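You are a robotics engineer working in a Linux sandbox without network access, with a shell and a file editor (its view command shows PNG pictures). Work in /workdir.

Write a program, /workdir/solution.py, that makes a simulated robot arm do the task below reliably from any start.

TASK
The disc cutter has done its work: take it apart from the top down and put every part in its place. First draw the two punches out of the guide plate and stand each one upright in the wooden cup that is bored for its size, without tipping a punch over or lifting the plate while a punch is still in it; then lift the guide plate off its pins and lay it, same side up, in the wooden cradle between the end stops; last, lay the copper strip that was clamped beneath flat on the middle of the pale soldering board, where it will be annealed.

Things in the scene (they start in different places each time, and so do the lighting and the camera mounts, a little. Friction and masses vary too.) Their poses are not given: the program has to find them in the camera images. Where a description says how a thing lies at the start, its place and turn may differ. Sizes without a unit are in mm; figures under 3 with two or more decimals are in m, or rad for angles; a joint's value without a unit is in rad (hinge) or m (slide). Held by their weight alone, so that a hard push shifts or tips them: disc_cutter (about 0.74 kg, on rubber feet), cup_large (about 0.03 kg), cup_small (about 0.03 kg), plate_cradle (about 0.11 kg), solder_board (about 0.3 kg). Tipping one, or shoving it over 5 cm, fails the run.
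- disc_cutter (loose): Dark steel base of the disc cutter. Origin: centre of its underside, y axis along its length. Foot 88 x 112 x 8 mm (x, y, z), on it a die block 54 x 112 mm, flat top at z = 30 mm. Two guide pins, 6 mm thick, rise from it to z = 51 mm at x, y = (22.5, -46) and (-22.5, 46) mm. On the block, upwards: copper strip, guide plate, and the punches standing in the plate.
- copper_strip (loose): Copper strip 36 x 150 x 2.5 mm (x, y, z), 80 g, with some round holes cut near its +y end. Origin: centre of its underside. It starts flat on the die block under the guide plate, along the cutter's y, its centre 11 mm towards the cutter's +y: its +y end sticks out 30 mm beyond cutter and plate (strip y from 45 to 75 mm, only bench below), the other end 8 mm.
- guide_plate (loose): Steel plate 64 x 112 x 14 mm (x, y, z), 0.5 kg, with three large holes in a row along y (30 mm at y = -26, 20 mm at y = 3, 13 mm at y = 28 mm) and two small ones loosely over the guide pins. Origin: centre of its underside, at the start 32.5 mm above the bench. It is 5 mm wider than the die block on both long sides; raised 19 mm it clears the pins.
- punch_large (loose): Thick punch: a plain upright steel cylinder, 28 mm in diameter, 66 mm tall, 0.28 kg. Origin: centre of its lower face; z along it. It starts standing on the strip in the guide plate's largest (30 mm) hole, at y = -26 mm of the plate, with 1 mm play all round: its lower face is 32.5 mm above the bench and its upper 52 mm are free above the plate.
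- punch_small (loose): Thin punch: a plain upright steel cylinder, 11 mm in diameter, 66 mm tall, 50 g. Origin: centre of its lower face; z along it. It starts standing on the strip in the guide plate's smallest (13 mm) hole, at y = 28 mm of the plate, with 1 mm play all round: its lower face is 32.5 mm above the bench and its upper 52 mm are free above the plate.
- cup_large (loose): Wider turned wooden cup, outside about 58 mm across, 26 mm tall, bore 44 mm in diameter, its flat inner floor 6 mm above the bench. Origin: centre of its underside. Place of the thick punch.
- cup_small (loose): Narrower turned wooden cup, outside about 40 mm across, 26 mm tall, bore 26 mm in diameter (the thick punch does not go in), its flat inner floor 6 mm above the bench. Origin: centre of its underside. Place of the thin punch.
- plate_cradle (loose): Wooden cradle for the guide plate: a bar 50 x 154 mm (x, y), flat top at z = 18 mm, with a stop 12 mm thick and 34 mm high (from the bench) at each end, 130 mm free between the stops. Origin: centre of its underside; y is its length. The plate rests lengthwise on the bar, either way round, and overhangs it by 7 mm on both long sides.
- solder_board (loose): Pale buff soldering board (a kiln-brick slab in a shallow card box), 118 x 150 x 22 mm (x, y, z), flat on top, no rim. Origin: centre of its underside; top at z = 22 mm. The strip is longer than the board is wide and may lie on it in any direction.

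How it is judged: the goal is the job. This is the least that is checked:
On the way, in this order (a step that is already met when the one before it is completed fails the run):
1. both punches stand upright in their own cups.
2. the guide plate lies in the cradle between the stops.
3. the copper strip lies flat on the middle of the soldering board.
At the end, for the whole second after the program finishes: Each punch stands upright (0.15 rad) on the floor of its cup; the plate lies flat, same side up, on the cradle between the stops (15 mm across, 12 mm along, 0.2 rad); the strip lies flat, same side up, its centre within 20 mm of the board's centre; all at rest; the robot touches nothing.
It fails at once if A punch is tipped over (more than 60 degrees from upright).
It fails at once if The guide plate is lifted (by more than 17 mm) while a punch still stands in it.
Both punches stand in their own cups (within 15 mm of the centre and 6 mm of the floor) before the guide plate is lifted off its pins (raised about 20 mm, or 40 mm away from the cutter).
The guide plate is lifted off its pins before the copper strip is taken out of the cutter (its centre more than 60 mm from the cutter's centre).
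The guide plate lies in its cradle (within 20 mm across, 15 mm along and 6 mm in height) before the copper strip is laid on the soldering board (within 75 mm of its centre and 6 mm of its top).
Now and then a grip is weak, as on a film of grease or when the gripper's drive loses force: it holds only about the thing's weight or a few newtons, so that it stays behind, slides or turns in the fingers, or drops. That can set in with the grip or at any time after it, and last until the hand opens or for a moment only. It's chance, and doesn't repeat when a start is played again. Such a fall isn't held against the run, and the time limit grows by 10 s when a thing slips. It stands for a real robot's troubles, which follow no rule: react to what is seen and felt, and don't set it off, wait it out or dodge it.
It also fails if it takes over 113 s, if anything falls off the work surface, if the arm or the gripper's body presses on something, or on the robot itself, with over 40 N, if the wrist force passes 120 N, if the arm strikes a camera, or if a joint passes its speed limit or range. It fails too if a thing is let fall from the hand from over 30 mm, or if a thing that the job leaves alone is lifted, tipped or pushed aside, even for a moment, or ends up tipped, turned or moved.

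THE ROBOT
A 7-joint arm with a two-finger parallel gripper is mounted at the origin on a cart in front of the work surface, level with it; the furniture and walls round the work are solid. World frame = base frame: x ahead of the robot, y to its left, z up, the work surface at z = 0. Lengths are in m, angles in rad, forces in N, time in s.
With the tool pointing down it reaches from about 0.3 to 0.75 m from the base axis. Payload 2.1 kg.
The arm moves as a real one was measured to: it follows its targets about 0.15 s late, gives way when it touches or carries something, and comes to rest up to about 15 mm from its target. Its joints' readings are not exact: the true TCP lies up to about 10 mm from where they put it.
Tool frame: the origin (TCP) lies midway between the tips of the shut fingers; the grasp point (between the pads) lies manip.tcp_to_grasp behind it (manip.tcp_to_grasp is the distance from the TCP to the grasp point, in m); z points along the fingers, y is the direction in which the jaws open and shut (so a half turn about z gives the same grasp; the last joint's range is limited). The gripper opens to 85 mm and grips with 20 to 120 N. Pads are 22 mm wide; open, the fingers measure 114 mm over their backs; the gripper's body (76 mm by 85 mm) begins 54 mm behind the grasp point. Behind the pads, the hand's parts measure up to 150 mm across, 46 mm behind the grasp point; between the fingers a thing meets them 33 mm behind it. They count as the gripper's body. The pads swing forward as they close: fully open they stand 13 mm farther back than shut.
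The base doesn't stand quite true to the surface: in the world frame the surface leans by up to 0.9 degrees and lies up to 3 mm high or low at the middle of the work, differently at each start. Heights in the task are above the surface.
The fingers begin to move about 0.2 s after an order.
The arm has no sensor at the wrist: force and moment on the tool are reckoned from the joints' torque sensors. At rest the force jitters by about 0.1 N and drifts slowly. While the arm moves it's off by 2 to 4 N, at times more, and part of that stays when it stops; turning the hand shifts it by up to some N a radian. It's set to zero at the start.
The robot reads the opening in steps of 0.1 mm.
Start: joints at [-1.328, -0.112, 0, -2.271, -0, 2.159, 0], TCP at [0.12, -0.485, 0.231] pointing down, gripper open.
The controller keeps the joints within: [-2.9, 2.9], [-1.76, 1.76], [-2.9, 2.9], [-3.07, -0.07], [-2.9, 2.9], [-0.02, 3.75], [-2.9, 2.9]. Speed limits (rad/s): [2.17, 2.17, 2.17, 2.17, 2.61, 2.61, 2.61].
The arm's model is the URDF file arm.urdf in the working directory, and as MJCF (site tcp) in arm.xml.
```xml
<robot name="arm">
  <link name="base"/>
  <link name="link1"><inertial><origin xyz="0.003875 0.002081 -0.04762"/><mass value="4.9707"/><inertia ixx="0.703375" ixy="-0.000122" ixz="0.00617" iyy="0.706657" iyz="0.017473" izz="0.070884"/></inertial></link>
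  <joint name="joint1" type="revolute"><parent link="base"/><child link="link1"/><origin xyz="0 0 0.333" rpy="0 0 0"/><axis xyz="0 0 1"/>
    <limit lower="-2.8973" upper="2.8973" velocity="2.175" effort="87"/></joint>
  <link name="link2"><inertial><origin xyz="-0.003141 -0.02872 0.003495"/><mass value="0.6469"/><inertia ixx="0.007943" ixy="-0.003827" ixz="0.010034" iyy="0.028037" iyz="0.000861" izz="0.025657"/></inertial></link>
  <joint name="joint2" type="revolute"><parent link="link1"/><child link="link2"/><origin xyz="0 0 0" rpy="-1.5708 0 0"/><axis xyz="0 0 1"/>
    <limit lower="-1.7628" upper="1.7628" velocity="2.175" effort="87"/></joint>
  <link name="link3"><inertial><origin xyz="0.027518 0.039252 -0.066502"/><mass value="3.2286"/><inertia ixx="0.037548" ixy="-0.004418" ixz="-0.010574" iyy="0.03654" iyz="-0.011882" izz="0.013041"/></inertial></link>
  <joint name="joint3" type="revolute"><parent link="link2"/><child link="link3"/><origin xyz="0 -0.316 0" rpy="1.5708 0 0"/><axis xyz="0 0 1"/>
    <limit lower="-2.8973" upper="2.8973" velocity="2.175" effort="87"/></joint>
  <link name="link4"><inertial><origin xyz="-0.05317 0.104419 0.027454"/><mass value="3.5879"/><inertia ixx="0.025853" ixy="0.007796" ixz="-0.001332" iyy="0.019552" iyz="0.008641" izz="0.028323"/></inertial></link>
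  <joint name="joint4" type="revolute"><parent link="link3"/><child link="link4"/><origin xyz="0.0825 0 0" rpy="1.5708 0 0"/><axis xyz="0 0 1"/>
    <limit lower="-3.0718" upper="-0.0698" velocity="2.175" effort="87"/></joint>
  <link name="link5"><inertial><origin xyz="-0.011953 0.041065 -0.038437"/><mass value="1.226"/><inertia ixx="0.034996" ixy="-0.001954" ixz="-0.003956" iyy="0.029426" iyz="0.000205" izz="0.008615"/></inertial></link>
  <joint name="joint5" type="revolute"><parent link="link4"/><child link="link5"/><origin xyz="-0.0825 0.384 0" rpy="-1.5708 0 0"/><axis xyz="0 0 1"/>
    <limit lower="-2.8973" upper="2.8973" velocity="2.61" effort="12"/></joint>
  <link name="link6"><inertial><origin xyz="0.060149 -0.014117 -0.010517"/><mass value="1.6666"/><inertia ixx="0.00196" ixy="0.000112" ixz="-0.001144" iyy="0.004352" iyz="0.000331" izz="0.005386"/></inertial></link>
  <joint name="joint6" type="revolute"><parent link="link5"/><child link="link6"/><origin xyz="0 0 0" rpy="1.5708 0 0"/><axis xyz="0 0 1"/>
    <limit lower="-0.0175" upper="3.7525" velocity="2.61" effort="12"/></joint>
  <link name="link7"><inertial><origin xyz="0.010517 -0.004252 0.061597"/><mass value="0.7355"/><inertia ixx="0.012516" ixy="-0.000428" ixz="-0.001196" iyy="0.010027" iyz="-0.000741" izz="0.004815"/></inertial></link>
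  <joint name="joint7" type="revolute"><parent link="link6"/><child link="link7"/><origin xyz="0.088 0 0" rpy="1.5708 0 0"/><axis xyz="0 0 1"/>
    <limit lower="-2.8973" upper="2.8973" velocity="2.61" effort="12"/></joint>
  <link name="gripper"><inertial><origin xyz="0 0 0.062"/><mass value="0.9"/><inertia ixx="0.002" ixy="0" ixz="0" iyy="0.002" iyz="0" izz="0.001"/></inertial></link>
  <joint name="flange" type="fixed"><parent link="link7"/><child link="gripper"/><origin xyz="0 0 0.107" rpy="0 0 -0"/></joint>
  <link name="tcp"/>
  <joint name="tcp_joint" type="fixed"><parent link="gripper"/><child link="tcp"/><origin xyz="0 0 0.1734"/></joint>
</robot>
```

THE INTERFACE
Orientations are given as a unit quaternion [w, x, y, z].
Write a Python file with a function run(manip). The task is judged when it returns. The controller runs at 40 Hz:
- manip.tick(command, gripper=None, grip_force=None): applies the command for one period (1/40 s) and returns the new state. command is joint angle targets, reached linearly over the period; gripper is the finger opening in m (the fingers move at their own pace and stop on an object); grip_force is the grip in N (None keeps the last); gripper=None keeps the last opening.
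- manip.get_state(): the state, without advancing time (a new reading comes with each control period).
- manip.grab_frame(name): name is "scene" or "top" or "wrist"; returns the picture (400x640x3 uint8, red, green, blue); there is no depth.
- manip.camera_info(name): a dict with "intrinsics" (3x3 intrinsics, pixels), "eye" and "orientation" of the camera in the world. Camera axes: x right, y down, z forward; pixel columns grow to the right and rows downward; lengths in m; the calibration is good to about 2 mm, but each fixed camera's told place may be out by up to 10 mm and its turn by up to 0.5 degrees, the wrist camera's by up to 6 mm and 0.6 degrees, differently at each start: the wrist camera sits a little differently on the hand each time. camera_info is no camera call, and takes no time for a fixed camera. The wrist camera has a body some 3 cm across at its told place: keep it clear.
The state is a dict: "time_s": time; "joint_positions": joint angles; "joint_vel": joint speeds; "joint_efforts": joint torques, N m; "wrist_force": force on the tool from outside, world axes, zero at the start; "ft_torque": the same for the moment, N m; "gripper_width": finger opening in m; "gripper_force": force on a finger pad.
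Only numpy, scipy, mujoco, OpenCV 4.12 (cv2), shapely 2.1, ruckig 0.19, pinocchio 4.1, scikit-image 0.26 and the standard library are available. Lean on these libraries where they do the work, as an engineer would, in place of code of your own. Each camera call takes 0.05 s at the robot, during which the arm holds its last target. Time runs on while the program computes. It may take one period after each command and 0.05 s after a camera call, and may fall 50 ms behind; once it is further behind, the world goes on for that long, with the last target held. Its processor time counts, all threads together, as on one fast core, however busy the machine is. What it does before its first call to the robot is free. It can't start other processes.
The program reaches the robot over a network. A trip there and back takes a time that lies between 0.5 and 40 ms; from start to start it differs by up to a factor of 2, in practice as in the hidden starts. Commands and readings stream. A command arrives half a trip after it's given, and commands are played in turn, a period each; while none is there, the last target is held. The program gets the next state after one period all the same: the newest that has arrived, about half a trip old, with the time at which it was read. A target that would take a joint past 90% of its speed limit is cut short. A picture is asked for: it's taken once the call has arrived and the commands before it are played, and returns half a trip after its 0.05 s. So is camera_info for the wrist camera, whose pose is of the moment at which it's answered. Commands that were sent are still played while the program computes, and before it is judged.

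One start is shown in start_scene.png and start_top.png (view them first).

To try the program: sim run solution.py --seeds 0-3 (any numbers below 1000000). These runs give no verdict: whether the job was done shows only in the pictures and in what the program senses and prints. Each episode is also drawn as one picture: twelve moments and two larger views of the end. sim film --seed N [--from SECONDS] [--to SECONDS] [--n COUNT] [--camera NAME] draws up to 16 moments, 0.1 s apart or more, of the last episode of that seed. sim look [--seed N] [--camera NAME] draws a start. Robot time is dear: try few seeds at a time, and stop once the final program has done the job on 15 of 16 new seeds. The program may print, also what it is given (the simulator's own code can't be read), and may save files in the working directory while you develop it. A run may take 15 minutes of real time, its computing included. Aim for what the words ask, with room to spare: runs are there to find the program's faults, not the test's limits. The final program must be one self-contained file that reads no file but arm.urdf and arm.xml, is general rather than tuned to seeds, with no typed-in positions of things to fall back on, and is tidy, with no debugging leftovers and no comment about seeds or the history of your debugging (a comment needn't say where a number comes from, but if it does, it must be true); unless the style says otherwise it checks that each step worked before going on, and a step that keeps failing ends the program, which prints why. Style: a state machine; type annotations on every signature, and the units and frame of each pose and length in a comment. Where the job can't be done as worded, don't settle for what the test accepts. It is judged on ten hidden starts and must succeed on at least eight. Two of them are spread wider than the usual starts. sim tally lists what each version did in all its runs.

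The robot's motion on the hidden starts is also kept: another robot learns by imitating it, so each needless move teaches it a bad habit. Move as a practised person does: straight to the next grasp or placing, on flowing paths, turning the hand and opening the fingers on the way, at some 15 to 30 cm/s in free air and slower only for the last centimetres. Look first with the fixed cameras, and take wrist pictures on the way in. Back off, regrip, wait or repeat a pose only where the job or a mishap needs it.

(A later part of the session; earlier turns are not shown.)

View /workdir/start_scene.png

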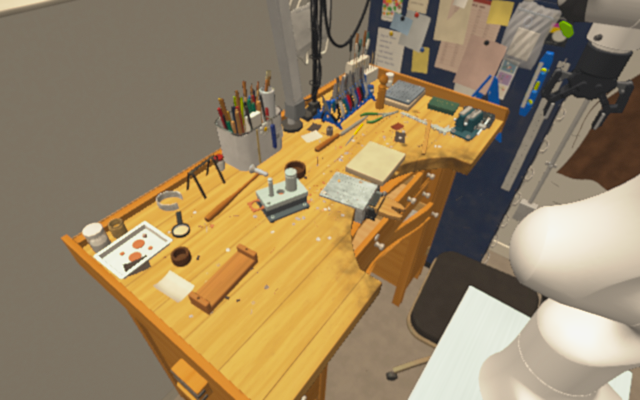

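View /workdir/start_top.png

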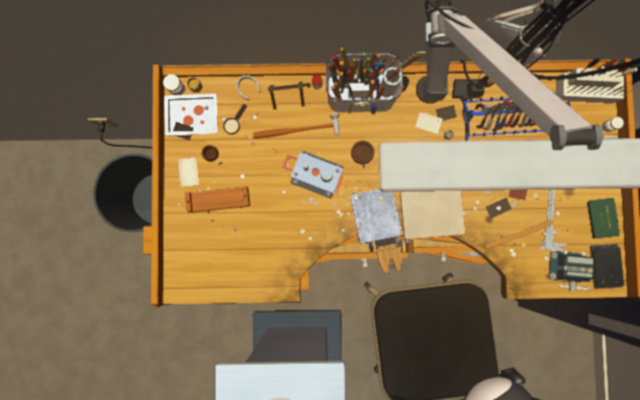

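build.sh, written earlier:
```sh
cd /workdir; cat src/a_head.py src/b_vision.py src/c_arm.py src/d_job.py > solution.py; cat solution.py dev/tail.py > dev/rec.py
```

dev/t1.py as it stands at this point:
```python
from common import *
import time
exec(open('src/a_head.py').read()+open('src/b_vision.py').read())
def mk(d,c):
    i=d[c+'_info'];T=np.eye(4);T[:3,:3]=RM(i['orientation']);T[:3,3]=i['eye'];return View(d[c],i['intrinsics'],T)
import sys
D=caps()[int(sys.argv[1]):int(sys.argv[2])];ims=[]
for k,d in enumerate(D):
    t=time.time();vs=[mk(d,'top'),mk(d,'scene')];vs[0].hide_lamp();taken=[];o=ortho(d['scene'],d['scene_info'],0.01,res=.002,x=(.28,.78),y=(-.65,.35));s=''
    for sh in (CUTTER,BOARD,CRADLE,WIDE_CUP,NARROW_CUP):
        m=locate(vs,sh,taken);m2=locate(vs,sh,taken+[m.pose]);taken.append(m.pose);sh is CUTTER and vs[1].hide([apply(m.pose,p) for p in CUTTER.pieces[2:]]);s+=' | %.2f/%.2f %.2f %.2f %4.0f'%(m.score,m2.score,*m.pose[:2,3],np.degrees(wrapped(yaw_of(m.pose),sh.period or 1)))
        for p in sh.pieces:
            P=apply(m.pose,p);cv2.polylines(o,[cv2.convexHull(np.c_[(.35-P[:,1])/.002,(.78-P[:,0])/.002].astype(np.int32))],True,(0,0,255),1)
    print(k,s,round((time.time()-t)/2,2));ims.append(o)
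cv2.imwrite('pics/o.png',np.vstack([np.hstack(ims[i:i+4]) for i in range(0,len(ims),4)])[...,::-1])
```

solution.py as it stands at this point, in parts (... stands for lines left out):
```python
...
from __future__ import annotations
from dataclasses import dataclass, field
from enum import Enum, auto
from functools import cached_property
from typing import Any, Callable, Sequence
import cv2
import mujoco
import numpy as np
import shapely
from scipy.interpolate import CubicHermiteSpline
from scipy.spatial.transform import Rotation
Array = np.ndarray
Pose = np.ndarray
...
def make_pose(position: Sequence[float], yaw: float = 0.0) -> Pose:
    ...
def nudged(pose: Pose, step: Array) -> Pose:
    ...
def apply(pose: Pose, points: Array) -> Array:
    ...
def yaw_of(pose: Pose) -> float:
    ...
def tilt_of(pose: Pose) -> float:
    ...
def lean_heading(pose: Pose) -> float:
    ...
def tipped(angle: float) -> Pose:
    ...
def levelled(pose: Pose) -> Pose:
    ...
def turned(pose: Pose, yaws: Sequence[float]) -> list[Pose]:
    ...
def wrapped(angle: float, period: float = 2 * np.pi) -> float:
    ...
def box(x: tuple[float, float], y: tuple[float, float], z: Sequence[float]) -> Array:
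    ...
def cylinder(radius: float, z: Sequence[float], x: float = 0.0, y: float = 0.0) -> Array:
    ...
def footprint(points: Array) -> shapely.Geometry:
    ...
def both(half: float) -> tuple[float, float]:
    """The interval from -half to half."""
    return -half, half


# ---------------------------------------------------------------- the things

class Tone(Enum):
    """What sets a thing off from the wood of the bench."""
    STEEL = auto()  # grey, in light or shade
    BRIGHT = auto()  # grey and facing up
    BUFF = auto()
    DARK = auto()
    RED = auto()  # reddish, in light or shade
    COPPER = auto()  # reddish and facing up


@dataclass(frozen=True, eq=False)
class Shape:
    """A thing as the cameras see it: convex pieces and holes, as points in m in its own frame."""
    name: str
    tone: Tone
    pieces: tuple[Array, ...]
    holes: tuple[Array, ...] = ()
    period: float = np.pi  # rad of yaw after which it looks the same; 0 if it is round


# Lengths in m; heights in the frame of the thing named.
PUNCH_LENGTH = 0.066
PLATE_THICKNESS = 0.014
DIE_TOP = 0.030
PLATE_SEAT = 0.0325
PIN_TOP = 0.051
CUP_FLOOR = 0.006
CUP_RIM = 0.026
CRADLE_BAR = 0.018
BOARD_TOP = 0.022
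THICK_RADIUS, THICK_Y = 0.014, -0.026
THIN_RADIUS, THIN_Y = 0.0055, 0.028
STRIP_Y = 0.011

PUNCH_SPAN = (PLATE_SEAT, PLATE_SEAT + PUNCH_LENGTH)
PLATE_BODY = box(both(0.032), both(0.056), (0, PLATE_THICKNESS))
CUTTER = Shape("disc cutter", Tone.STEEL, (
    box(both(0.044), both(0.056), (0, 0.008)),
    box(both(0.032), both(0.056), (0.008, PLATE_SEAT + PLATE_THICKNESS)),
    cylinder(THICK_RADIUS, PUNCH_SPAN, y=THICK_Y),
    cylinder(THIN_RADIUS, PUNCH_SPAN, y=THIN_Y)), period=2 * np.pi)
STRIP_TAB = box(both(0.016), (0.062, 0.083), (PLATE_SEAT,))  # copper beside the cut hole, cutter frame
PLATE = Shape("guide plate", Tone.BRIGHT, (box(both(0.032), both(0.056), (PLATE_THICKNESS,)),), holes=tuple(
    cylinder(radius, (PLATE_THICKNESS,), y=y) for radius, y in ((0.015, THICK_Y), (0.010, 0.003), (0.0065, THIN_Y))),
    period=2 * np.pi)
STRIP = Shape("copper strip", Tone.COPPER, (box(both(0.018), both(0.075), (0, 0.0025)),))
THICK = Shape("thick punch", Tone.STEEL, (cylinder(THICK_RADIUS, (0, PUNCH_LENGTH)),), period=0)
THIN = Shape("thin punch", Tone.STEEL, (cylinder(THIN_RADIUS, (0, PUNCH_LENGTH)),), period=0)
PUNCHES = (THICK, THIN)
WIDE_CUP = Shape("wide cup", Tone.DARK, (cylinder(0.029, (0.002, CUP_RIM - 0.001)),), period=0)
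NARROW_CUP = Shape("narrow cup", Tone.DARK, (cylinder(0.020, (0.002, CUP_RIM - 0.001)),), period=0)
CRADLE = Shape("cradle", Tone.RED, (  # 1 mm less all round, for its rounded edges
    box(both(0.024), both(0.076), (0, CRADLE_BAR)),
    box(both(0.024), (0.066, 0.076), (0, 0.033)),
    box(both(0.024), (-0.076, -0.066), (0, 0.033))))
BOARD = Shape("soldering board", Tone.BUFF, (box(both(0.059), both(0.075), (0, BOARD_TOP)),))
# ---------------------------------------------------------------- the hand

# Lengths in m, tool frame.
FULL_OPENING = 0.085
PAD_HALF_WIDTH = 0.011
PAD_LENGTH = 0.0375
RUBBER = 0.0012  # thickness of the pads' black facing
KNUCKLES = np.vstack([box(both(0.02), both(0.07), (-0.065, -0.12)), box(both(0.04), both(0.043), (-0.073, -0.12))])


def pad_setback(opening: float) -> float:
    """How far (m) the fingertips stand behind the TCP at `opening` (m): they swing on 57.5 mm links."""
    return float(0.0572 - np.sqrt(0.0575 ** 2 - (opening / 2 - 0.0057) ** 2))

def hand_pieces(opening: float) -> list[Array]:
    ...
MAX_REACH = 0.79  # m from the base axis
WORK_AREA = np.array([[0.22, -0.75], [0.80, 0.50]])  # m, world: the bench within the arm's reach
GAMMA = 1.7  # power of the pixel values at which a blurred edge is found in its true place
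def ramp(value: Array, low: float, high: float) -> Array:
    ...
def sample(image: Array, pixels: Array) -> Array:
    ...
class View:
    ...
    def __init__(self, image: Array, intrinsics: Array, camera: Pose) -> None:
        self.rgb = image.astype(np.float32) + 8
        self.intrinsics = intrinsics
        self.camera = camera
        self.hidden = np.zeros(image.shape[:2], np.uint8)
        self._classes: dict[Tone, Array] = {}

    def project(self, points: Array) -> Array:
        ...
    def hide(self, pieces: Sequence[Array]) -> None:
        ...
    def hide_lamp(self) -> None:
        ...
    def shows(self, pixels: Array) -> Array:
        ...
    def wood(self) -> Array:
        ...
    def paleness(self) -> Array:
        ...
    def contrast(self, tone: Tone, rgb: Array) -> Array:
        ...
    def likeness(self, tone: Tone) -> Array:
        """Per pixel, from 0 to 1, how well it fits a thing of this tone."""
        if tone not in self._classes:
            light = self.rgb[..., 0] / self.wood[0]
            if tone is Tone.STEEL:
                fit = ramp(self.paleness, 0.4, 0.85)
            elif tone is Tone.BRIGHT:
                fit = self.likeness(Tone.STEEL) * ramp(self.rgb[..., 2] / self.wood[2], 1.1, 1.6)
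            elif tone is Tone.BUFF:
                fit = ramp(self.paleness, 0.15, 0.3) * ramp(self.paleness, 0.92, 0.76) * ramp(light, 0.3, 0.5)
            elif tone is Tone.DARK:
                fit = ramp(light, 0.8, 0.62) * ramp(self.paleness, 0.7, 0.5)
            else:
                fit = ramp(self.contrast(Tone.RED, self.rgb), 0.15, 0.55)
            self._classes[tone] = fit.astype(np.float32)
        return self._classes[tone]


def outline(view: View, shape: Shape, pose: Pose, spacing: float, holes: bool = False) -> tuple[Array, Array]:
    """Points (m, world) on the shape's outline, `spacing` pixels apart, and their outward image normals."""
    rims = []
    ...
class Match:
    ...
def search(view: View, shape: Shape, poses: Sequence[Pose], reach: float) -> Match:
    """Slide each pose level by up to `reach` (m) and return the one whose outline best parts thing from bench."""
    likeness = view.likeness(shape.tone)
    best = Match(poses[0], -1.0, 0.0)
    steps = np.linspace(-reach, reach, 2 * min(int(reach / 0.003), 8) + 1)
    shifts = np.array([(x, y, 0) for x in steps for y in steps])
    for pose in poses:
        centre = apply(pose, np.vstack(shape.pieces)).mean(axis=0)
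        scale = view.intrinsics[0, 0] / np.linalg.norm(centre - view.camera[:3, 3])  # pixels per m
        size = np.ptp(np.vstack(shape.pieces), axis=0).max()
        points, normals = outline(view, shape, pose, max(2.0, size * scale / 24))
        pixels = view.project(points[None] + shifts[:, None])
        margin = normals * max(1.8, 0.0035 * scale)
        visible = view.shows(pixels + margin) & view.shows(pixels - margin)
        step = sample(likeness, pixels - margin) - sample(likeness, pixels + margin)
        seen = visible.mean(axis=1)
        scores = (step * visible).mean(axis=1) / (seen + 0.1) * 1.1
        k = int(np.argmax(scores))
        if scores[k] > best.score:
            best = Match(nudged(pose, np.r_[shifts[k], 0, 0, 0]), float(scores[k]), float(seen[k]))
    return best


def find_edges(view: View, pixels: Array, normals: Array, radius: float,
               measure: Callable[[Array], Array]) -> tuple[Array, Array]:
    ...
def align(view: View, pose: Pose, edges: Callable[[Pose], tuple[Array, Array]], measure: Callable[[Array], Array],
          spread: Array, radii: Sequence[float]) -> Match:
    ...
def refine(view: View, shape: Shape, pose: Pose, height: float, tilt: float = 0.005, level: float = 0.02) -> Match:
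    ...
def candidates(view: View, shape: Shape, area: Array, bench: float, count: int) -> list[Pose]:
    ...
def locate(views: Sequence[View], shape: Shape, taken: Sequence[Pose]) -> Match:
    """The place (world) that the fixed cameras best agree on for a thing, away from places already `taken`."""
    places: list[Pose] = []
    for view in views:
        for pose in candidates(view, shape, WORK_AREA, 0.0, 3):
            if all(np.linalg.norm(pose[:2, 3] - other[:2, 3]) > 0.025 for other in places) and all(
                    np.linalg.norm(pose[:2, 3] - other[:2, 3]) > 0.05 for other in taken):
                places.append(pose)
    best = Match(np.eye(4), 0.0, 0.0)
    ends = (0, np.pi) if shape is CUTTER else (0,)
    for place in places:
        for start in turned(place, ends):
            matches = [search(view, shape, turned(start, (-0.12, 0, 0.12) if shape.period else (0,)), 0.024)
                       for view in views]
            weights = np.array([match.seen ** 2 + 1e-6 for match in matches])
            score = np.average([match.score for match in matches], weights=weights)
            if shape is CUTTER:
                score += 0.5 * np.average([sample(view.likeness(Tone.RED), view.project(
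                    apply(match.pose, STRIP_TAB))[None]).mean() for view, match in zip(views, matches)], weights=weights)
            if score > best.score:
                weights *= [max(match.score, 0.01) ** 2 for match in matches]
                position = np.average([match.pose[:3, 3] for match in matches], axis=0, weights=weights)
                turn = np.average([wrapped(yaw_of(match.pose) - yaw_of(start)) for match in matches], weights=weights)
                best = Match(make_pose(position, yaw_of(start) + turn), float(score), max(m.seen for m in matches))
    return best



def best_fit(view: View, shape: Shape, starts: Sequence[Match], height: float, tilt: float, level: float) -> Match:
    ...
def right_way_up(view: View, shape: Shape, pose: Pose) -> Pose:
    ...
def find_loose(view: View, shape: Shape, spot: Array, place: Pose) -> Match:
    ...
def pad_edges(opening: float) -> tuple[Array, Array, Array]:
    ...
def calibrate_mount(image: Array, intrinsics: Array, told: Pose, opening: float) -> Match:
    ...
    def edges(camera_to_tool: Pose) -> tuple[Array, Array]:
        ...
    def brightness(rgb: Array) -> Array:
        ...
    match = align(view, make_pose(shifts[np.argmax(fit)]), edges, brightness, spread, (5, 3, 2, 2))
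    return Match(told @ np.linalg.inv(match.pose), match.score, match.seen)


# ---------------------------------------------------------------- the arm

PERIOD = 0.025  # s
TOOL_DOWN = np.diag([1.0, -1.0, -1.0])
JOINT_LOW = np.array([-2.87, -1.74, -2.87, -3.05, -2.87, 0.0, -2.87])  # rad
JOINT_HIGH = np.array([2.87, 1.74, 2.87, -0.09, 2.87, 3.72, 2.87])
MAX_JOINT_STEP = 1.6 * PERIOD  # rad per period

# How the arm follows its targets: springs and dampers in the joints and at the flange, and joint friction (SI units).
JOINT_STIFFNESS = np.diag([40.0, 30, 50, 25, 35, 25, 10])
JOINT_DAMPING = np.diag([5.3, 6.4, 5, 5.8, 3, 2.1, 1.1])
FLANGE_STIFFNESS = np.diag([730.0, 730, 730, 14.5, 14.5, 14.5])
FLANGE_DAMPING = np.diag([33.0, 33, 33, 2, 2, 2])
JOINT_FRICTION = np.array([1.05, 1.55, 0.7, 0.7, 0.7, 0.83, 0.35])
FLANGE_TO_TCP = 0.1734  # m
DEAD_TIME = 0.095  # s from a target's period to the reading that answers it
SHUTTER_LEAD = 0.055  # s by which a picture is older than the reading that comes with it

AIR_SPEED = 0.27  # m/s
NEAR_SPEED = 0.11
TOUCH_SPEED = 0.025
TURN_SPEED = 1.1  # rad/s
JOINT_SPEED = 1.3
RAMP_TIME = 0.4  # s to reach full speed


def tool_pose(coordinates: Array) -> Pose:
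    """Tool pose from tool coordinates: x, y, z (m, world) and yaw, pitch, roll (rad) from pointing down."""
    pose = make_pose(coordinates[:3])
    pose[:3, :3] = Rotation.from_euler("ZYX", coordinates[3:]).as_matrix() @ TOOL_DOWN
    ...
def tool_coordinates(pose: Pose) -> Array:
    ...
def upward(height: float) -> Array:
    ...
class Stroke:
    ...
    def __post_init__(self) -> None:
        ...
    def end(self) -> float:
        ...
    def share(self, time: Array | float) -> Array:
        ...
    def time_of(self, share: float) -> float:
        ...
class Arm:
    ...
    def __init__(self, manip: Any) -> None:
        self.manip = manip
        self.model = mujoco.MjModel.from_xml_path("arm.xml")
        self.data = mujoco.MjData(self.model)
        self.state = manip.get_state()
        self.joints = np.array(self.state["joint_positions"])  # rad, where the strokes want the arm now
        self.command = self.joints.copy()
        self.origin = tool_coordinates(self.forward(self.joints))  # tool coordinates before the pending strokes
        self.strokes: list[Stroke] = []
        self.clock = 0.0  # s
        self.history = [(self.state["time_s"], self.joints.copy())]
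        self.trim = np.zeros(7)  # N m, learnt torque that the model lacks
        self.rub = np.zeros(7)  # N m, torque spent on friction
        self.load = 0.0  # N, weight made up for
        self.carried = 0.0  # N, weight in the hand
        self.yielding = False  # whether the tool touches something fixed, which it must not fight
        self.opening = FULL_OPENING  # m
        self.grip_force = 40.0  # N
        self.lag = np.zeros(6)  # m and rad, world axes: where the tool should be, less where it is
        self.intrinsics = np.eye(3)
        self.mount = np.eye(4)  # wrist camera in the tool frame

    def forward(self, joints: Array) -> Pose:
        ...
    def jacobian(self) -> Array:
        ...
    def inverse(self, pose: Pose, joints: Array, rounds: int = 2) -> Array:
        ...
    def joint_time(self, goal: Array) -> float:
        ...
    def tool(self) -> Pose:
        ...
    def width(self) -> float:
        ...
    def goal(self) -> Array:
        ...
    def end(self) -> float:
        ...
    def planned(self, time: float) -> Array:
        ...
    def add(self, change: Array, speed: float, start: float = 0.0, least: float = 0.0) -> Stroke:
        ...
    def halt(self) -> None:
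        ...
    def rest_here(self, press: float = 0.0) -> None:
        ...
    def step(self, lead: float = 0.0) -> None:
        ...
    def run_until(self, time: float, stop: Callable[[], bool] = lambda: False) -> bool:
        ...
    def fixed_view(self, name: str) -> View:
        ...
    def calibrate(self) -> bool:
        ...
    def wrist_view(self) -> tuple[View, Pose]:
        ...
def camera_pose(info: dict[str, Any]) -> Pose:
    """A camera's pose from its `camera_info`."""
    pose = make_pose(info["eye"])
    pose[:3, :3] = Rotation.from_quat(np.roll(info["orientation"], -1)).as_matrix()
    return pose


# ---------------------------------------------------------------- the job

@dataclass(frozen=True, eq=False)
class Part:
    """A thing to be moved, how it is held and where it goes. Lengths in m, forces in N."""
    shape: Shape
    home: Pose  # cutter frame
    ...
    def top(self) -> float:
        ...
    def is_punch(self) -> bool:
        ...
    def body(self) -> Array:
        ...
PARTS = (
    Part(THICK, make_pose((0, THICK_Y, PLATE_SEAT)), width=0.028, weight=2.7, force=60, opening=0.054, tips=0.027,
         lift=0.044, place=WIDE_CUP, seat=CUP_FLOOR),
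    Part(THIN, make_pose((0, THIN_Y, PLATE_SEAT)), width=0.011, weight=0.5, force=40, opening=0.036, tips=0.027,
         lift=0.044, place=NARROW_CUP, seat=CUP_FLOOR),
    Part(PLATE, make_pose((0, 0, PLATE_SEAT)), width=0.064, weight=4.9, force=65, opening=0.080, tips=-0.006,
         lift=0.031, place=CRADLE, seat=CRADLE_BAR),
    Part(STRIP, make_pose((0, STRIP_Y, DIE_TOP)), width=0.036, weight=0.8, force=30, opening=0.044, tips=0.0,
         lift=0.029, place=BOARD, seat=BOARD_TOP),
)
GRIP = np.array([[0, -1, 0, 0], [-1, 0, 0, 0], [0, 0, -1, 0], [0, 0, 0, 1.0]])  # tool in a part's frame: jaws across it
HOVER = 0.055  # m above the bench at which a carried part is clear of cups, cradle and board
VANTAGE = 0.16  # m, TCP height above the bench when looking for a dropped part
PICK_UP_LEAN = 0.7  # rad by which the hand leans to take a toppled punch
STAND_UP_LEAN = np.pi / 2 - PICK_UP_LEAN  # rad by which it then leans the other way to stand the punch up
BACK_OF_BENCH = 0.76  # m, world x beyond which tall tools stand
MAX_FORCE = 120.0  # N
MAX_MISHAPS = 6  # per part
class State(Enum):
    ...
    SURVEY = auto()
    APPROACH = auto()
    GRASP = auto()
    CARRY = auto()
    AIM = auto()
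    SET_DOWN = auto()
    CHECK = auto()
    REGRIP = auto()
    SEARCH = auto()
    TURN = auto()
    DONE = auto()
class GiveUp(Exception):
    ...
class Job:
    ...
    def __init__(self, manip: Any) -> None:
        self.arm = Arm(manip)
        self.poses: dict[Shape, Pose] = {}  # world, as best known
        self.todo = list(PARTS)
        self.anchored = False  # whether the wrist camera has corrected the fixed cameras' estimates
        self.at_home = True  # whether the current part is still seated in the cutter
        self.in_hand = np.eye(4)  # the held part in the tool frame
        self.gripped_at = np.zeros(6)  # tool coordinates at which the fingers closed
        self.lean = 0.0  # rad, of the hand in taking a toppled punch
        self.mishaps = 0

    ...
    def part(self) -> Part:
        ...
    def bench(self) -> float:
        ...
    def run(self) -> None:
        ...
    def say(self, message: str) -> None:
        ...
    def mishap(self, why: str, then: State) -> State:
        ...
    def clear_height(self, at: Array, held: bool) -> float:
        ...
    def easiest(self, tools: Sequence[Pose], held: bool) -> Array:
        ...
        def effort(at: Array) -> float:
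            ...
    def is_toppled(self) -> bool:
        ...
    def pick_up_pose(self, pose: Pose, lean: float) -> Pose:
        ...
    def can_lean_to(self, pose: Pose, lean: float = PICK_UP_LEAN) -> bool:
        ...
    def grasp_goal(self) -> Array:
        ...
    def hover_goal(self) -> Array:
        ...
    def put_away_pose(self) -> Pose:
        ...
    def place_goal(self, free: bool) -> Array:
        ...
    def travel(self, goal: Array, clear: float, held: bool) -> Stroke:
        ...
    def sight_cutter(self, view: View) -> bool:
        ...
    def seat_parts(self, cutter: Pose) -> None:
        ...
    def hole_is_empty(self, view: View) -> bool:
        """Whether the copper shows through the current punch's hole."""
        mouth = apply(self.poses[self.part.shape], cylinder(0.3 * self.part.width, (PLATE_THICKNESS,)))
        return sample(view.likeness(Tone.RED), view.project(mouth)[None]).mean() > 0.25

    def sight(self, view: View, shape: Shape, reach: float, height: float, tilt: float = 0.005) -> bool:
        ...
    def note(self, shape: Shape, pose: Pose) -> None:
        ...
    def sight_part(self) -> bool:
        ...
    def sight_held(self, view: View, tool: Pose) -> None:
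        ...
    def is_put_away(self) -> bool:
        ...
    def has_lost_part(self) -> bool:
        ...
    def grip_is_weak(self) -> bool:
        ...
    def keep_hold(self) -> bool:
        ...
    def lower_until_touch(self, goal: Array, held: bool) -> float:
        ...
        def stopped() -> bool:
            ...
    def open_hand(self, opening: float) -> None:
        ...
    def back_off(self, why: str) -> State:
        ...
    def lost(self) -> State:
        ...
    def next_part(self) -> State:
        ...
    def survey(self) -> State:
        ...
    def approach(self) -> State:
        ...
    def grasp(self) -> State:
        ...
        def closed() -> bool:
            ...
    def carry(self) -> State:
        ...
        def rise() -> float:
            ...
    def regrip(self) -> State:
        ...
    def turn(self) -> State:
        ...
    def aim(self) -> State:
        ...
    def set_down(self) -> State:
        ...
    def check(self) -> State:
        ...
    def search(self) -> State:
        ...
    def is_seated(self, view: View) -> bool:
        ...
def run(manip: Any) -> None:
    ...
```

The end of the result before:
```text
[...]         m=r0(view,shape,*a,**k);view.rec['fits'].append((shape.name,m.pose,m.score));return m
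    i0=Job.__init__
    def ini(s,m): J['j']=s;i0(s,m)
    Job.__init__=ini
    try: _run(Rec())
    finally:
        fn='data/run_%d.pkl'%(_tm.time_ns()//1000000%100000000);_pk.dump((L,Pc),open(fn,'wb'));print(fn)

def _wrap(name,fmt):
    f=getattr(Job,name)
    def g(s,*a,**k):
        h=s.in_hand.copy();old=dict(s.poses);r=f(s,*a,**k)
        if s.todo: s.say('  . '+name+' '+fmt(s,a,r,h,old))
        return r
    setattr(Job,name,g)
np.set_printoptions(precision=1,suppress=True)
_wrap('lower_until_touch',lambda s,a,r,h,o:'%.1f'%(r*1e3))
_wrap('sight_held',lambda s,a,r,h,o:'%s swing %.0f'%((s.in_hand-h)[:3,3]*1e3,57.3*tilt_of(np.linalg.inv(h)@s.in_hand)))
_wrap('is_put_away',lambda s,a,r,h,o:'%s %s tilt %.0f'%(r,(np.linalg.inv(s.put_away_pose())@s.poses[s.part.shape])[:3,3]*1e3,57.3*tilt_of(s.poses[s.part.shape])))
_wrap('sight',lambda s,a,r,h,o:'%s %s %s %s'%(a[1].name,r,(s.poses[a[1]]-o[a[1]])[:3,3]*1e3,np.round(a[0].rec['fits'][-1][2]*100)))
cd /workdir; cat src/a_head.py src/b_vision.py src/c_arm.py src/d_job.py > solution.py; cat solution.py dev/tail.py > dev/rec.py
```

```bash
cd /workdir && awk 'length>120{print FILENAME":"FNR": "$0}' src/*.py; python - <<'E'
import ast,re
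s=open('solution.py').read();t=ast.parse(s)
for n in ast.walk(t):
    if isinstance(n,ast.FunctionDef):
        if n.returns is None or any(a.annotation is None and a.arg!='self' for a in n.args.args): print('ann',n.name)
        if not ast.get_docstring(n): print('doc',n.name,n.lineno)
        if len(re.findall(r'\b'+n.name+r'\b',s))<2: print('unused',n.name)
for n in t.body:
    if isinstance(n,ast.Assign):
        for x in ast.walk(n.targets[0]):
            if isinstance(x,ast.Name) and len(re.findall(r'\b'+x.id+r'\b',s))<2: print('unused',x.id)
E
```

```bash
cd /workdir && sim run dev/rec.py --seeds 104-105 2>&1 | tail -90
```

```text
src/b_vision.py:198:             step = np.linalg.solve(weighted @ jacobian + np.diag(spread ** -2), weighted @ offsets - total / spread ** 2)
src/b_vision.py:259:                     apply(match.pose, STRIP_TAB))[None]).mean() for view, match in zip(views, matches)], weights=weights)
src/d_job.py:126:         bodies = [box(both(0.012), both(half), (0, -0.06)), KNUCKLES, cylinder(0.02, (-0.025, 0.025)) + self.arm.mount[:3, 3]]
src/d_job.py:327:         return np.linalg.norm(offset[:2, 3]) < 0.012 and abs(offset[2, 3]) < 0.012 and tilt_of(offset) < 0.05 and not askew
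src/d_job.py:516:         others = [footprint(apply(self.poses[shape], shape.pieces[0])) for shape in (CUTTER, WIDE_CUP, NARROW_CUP, CRADLE)]
src/d_job.py:619:             self.poses[CUTTER] = search(view, PLATE, turned(cutter @ seat, (0, -0.07, 0.07)), 0.02).pose @ np.linalg.inv(seat)
doc __init__ 211
doc __post_init__ 608
unused __post_init__
doc __init__ 637
doc __init__ 902
```

```text
seed 104: ran (28.44 s, 0.55 s of it while the program computed)
  peaks (forces smoothed over 0.04 s; joint_speed as a share of its limit): {'wrist_N': 7.54, 'joint_speed': 0.39}
  printed:
      6.0 s  thick punch:   . sight_held [-0.2  0.   4.1] swing 0
      6.0 s  thick punch:   . sight wide cup True [ 5.  -7.2 -2.1] 92.0
      7.1 s  thick punch:   . lower_until_touch -1.1
      7.8 s  thick punch:   . sight thick punch True [ 0.3 -0.3  0.2] 100.0
      7.8 s  thick punch:   . is_put_away True [ 0.  -0.1 -0.9] tilt 0
      7.8 s  thick punch: in its place
     10.2 s  thin punch: the grip is weak
     13.2 s  thin punch:   . sight_held [-0.2  0.   4.7] swing 0
     13.2 s  thin punch:   . sight narrow cup True [ 6.7 -3.3 -1.8] 96.0
     14.2 s  thin punch:   . lower_until_touch -1.7
     15.0 s  thin punch:   . sight thin punch True [ 1.1 -0.2  0.7] 100.0
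     15.0 s  thin punch:   . is_put_away True [ 1.4  0.8 -1. ] tilt 0
     15.0 s  thin punch: in its place
     18.8 s  guide plate:   . sight_held [-1.8  0.   2.6] swing 0
     18.8 s  guide plate:   . sight cradle True [9.9 0.6 1.9] 97.0
     19.7 s  guide plate:   . lower_until_touch -0.6
     20.5 s  guide plate:   . sight guide plate True [ 0.6 -0.4 -0.2] 97.0
     20.5 s  guide plate:   . is_put_away True [ 0.9 -0.6 -0.9] tilt 0
     20.5 s  guide plate: in its place
     21.8 s  copper strip:   . sight copper strip True [ 0.4  0.1 -0.1] 100.0
     22.7 s  copper strip:   . lower_until_touch 0.1
     25.2 s  copper strip:   . sight_held [-0.3  0.   1. ] swing 0
     25.2 s  copper strip:   . sight soldering board True [-0.5 -6.4 -3.8] 91.0
     26.0 s  copper strip:   . lower_until_touch 2.7
     26.7 s  copper strip:   . sight copper strip True [-0.1 -0.4 -0.8] 100.0
     26.7 s  copper strip:   . is_put_away True [0.  0.1 1.9] tilt 0
     26.7 s  copper strip: in its place
    done: all four parts are in their places
    data/run_27468806.pkl
seed 105: ran (28.58 s, 0.38 s of it while the program computed)
  peaks (forces smoothed over 0.04 s; joint_speed as a share of its limit): {'wrist_N': 11.66, 'joint_speed': 0.5}
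  printed:
      6.1 s  thick punch:   . sight_held [-0.3  0.   4.2] swing 0
      6.1 s  thick punch:   . sight wide cup True [ 0.8 -6.5  0.4] 95.0
      7.2 s  thick punch:   . lower_until_touch -3.1
      8.0 s  thick punch:   . sight thick punch True [0.3 0.2 1.9] 99.0
      8.0 s  thick punch:   . is_put_away True [-0.3  1.  -1.2] tilt 0
      8.0 s  thick punch: in its place
     12.2 s  thin punch:   . sight_held [-0.2  0.   6.1] swing 0
     12.2 s  thin punch:   . sight narrow cup True [ 3.7 -5.  -2.7] 98.0
     13.2 s  thin punch:   . lower_until_touch -1.5
     14.0 s  thin punch:   . sight thin punch True [ 0.9 -0.8  0.9] 97.0
     14.0 s  thin punch:   . is_put_away True [ 0.6 -0.4 -0.6] tilt 0
     14.0 s  thin punch: in its place
     18.8 s  guide plate:   . sight_held [-0.6  0.   2.4] swing 0
     18.8 s  guide plate:   . sight cradle True [-3.1  0.9  3.4] 97.0
     19.7 s  guide plate:   . lower_until_touch -1.8
     20.5 s  guide plate:   . sight guide plate True [ 0.2 -0.7 -0.2] 98.0
     20.5 s  guide plate:   . is_put_away True [ 0.2  0.4 -2. ] tilt 0
     20.5 s  guide plate: in its place
     22.6 s  copper strip:   . sight copper strip True [ 0.  -0.3  0.3] 100.0
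     23.6 s  copper strip:   . lower_until_touch 0.3
     25.4 s  copper strip:   . sight_held [-2.4  0.   1.1] swing 0
     25.4 s  copper strip:   . sight soldering board True [ 3.  -3.5 -2. ] 96.0
     26.1 s  copper strip:   . lower_until_touch 2.0
     26.8 s  copper strip:   . sight copper strip True [ 0.3 -0.3  0.1] 100.0
     26.8 s  copper strip:   . is_put_away True [ 0.2 -0.4  2.1] tilt 0
     26.8 s  copper strip: in its place
    done: all four parts are in their places
    data/run_27466432.pkl
seed 104 drawn, picture: /workdir/pics/film_76_104.png
seed 105 drawn, picture: /workdir/pics/film_76_105.png
2 run
```

```bash
cd /workdir && python - <<'E'
def sub(f,pairs):
    s=open(f).read()
    for a,b in pairs:
        assert s.count(a)==1,(f,a)
        s=s.replace(a,b)
    open(f,'w').write(s)
sub('src/a_head.py',[
("STRIP_TAB = box(both(0.016), (0.062, 0.083), (PLATE_SEAT,))  # copper beside the cut hole, cutter frame","STRIP_TAB = box(both(0.016), (0.062, 0.083), (PLATE_SEAT,))  # the strip's end that sticks out, cutter frame"),
("PUNCH_SPAN = (PLATE_SEAT","# Shapes: m, each in the thing's own frame. The cutter is seen as it starts, with plate and punches on it.\nPUNCH_SPAN = (PLATE_SEAT"),
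("KNUCKLES = np.vstack","# The wide parts of the hand behind the pads.\nKNUCKLES = np.vstack"),
("# Lengths in m; heights in the frame of the thing named.","# Lengths in m. Heights are above the bench; the y values are in the cutter's frame."),
])
sub('src/b_vision.py',[
("""            step = np.linalg.solve(weighted @ jacobian + np.diag(spread ** -2), weighted @ offsets - total / spread ** 2)
""","""            step = np.linalg.solve(weighted @ jacobian + np.diag(spread ** -2),
                                   weighted @ offsets - total / spread ** 2)
"""),
("""                score += 0.5 * np.average([sample(view.likeness(Tone.RED), view.project(
                    apply(match.pose, STRIP_TAB))[None]).mean() for view, match in zip(views, matches)], weights=weights)
""","""                tabs = [view.redness(apply(match.pose, STRIP_TAB)) for view, match in zip(views, matches)]
                score += 0.5 * np.average(tabs, weights=weights)
"""),
("""        return self._classes[tone]
""","""        return self._classes[tone]

    def redness(self, points: Array) -> float:
        \"\"\"How reddish (0 to 1) the picture is, on average, at world points (m).\"\"\"
        return float(sample(self.likeness(Tone.RED), self.project(points)[None]).mean())
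"""),
("    return best\n\n\n\ndef best_fit","    return best\n\n\ndef best_fit"),
("        self.camera = camera\n","        self.camera = camera\n"),
])
sub('src/c_arm.py',[
("TOOL_DOWN = np.diag([1.0, -1.0, -1.0])","TOOL_DOWN = np.diag([1.0, -1.0, -1.0])  # the tool's axes in the world when it points down"),
("3.72, 2.87])\n","3.72, 2.87])  # rad\n"),
("NEAR_SPEED = 0.11\nTOUCH_SPEED = 0.025\n","NEAR_SPEED = 0.11  # m/s\nTOUCH_SPEED = 0.025  # m/s\n"),
("JOINT_SPEED = 1.3\n","JOINT_SPEED = 1.3  # rad/s\n"),
("        self.command = self.joints.copy()\n","        self.command = self.joints.copy()  # rad, the targets last sent\n"),
("""self.joints.copy())]
        self.trim""","""self.joints.copy())]  # s and rad: recently wanted joints
        self.trim"""),
("        self.intrinsics = np.eye(3)\n","        self.intrinsics = np.eye(3)  # pixels, of the wrist camera\n"),
("# wrist camera in the tool frame","# m, wrist camera in the tool frame"),
])
sub('src/d_job.py',[
("""        bodies = [box(both(0.012), both(half), (0, -0.06)), KNUCKLES, cylinder(0.02, (-0.025, 0.025)) + self.arm.mount[:3, 3]]
""","""        camera = cylinder(0.02, (-0.025, 0.025)) + self.arm.mount[:3, 3]
        bodies = [box(both(0.012), both(half), (0, -0.06)), KNUCKLES, camera]  # m, tool frame
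"""),
("""        return np.linalg.norm(offset[:2, 3]) < 0.012 and abs(offset[2, 3]) < 0.012 and tilt_of(offset) < 0.05 and not askew
""","""        near = np.linalg.norm(offset[:2, 3]) < 0.012 and abs(offset[2, 3]) < 0.012
        return near and tilt_of(offset) < 0.05 and not askew
"""),
("""        others = [footprint(apply(self.poses[shape], shape.pieces[0])) for shape in (CUTTER, WIDE_CUP, NARROW_CUP, CRADLE)]
""","""        others = [footprint(apply(self.poses[shape], shape.pieces[0]))
                  for shape in (CUTTER, WIDE_CUP, NARROW_CUP, CRADLE)]
"""),
("""            self.poses[CUTTER] = search(view, PLATE, turned(cutter @ seat, (0, -0.07, 0.07)), 0.02).pose @ np.linalg.inv(seat)
""","""            plate = search(view, PLATE, turned(cutter @ seat, (0, -0.07, 0.07)), 0.02)
            self.poses[CUTTER] = plate.pose @ np.linalg.inv(seat)
"""),
("        return sample(view.likeness(Tone.RED), view.project(mouth)[None]).mean() > 0.25","        return view.redness(mouth) > 0.25"),
("# world, as best known","# m, world, as best known"),
("# the held part in the tool frame","# m, the held part in the tool frame"),
("# tool coordinates at which the fingers closed","# m and rad, world: tool coordinates at which the fingers closed"),
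("    home: Pose  # cutter frame","    home: Pose  # where it starts, cutter frame"),
])
E
sh dev/build.sh; awk 'length>120' solution.py; python -m pyflakes solution.py 2>&1 | head; grep -n -i "seed\|debug" solution.py; md5sum solution.py; sim run solution.py --seeds 200-203 2>&1
```

```text
2ede95c4745ec935bc4f2821583ac1f9  solution.py
seed 200: ran (32.92 s, 0.33 s of it while the program computed)
  peaks (forces smoothed over 0.04 s; joint_speed as a share of its limit): {'wrist_N': 17.63, 'joint_speed': 0.44}
  printed:
      7.8 s  thick punch: in its place
     13.9 s  thin punch: in its place
     20.2 s  guide plate: in its place
     23.2 s  copper strip: stayed behind
     25.6 s  copper strip: stayed behind
     31.2 s  copper strip: in its place
    done: all four parts are in their places
seed 201: ran (31.87 s, 0.62 s of it while the program computed)
  peaks (forces smoothed over 0.04 s; joint_speed as a share of its limit): {'wrist_N': 8.69, 'joint_speed': 0.4}
  printed:
      8.0 s  thick punch: in its place
     14.2 s  thin punch: in its place
     21.1 s  guide plate: in its place
     24.7 s  copper strip: stayed behind
     30.1 s  copper strip: in its place
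    done: all four parts are in their places
seed 202: ran (27.67 s, 0.36 s of it while the program computed)
  peaks (forces smoothed over 0.04 s; joint_speed as a share of its limit): {'wrist_N': 9.23, 'joint_speed': 0.45}
  printed:
      7.9 s  thick punch: in its place
     13.7 s  thin punch: in its place
     19.5 s  guide plate: in its place
     25.9 s  copper strip: in its place
    done: all four parts are in their places
seed 203: ran (30.64 s, 0.46 s of it while the program computed)
  peaks (forces smoothed over 0.04 s; joint_speed as a share of its limit): {'wrist_N': 10.43, 'joint_speed': 0.38}
  printed:
      4.9 s  thick punch: the grip is weak
      9.6 s  thick punch: in its place
     15.6 s  thin punch: in its place
     22.5 s  guide plate: in its place
     28.9 s  copper strip: in its place
    done: all four parts are in their places
seed 200 drawn, picture: /workdir/pics/film_80_200.png
seed 201 drawn, picture: /workdir/pics/film_80_201.png
seed 202 drawn, picture: /workdir/pics/film_80_202.png
seed 203 drawn, picture: /workdir/pics/film_80_203.png
4 run
```

View /workdir/pics/film_80_200.png

```bash
cd /workdir && sim film --seed 200 --from 21.5 --to 26 --n 16 --camera wrist; sim tally | tail -30
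```

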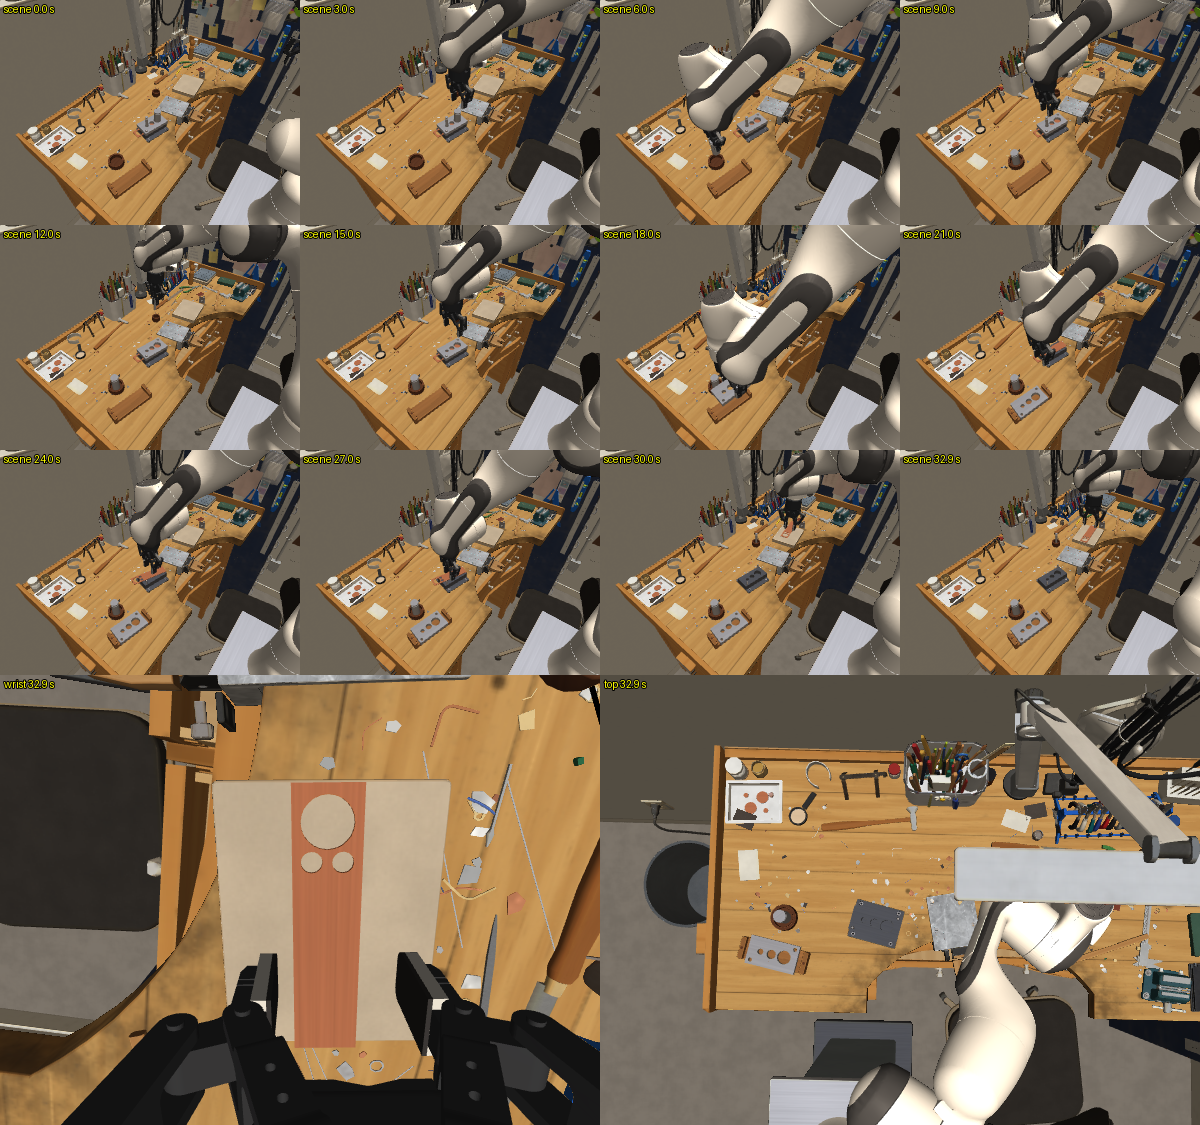

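```text
picture: /workdir/pics/part_2_200.png
versions 1-4: 54 runs
version 5, dev/rech.py: 1 runs, on seeds 4; peak wrist force 4 N, highest fall 58 mm
version 6, dev/rec.py: 8 runs, on seeds 5-12; peak wrist force 15 N, highest fall 0 mm
version 7, dev/rech.py: 1 runs, on seeds 4; peak wrist force 4 N, highest fall 50 mm
version 8, dev/rech.py: 1 runs, on seeds 4; peak wrist force 15 N, highest fall 50 mm
version 9, dev/rech.py: 1 runs, on seeds 4; peak wrist force 15 N, highest fall 59 mm
version 10, dev/rech.py: 3 runs, on seeds 13-15; peak wrist force 64 N, highest fall 66 mm
version 11, dev/rech.py: 2 runs, on seeds 13,15; peak wrist force 14 N, highest fall 66 mm
version 12, dev/rech.py: 1 runs, on seeds 16; peak wrist force 9 N, highest fall 0 mm
version 13, dev/rech.py: 1 runs, on seeds 16; peak wrist force 12 N, highest fall 0 mm
version 14, dev/rech.py: 1 runs, on seeds 16; peak wrist force 12 N, highest fall 0 mm
version 15, dev/rec.py: 2 runs, on seeds 104-105; peak wrist force 12 N, highest fall 0 mm
version 16, solution.py as it stands: 4 runs, on seeds 200-203; peak wrist force 18 N, highest fall 3 mm
```

View /workdir/pics/part_2_200.png

```bash
cd /workdir && sim run dev/rec.py --seeds 200-201 2>&1 | grep -v "punch\|guide"
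```

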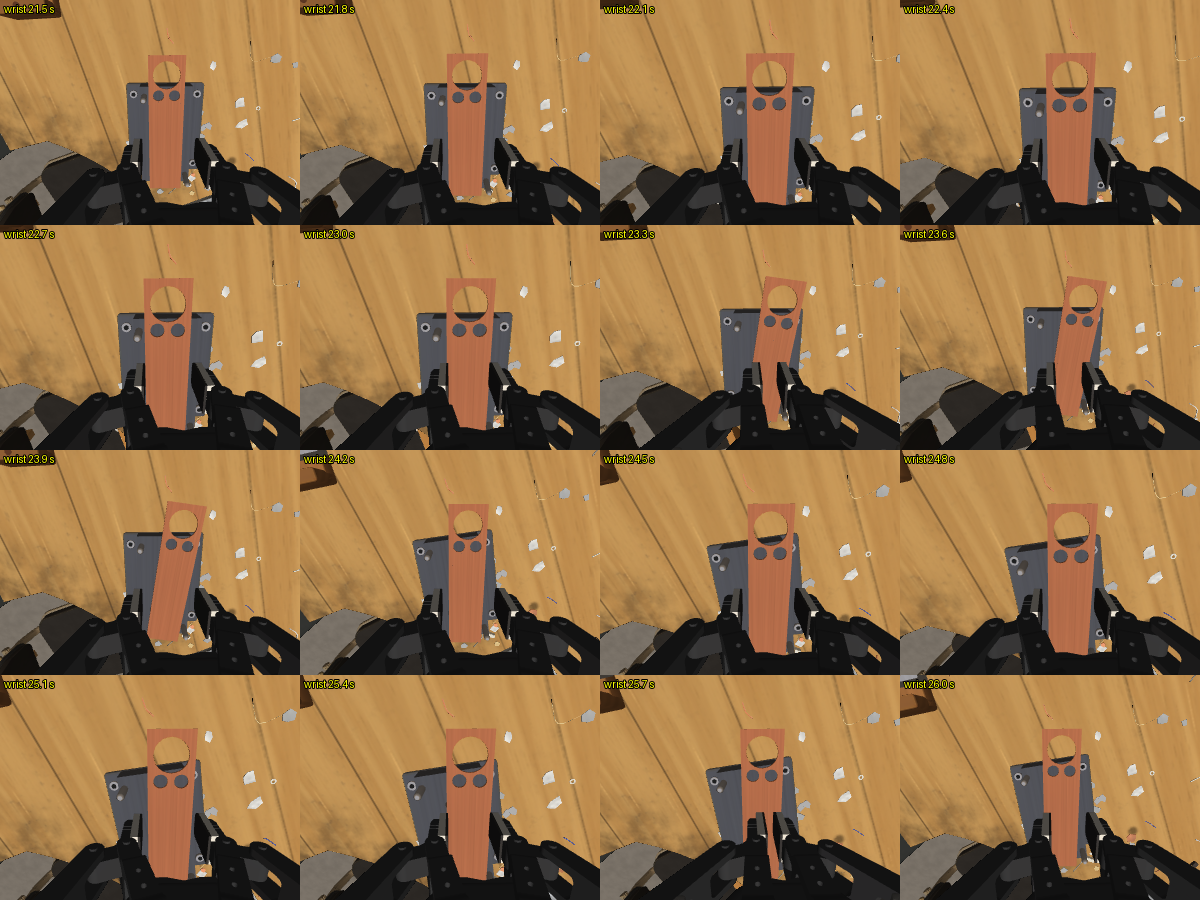

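```text
seed 200: ran (28.47 s, 0.57 s of it while the program computed)
  peaks (forces smoothed over 0.04 s; joint_speed as a share of its limit): {'wrist_N': 11.97, 'joint_speed': 0.44}
  printed:
     21.7 s  copper strip:   . sight copper strip True [ 0.8 -0.1  0.4] 100.0
     22.6 s  copper strip:   . lower_until_touch 0.3
     25.2 s  copper strip:   . sight_held [-1.4  0.   1.2] swing 0
     25.2 s  copper strip:   . sight soldering board True [-6.3 11.1 -2.2] 97.0
     26.0 s  copper strip:   . lower_until_touch 3.0
     26.7 s  copper strip:   . sight copper strip True [-0.  -0.4  0.2] 100.0
     26.7 s  copper strip:   . is_put_away True [-0.8 -1.   3.2] tilt 0
     26.7 s  copper strip: in its place
    done: all four parts are in their places
    data/run_27618205.pkl
seed 201: ran (29.57 s, 0.52 s of it while the program computed)
  peaks (forces smoothed over 0.04 s; joint_speed as a share of its limit): {'wrist_N': 8.78, 'joint_speed': 0.4}
  printed:
     22.9 s  copper strip:   . sight copper strip True [ 0.1 -1.   0.3] 100.0
     23.9 s  copper strip:   . lower_until_touch 0.2
     26.3 s  copper strip:   . sight_held [-0.8  0.   1.2] swing 0
     26.3 s  copper strip:   . sight soldering board True [ 6.3  0.1 -2.1] 98.0
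     27.1 s  copper strip:   . lower_until_touch 1.9
     27.8 s  copper strip:   . sight copper strip True [ 0.2 -0.3 -0.4] 100.0
     27.8 s  copper strip:   . is_put_away True [0.1 0.5 1.5] tilt 0
     27.8 s  copper strip: in its place
    done: all four parts are in their places
    data/run_27615361.pkl
seed 200 drawn, picture: /workdir/pics/film_82_200.png
seed 201 drawn, picture: /workdir/pics/film_82_201.png
2 run
```

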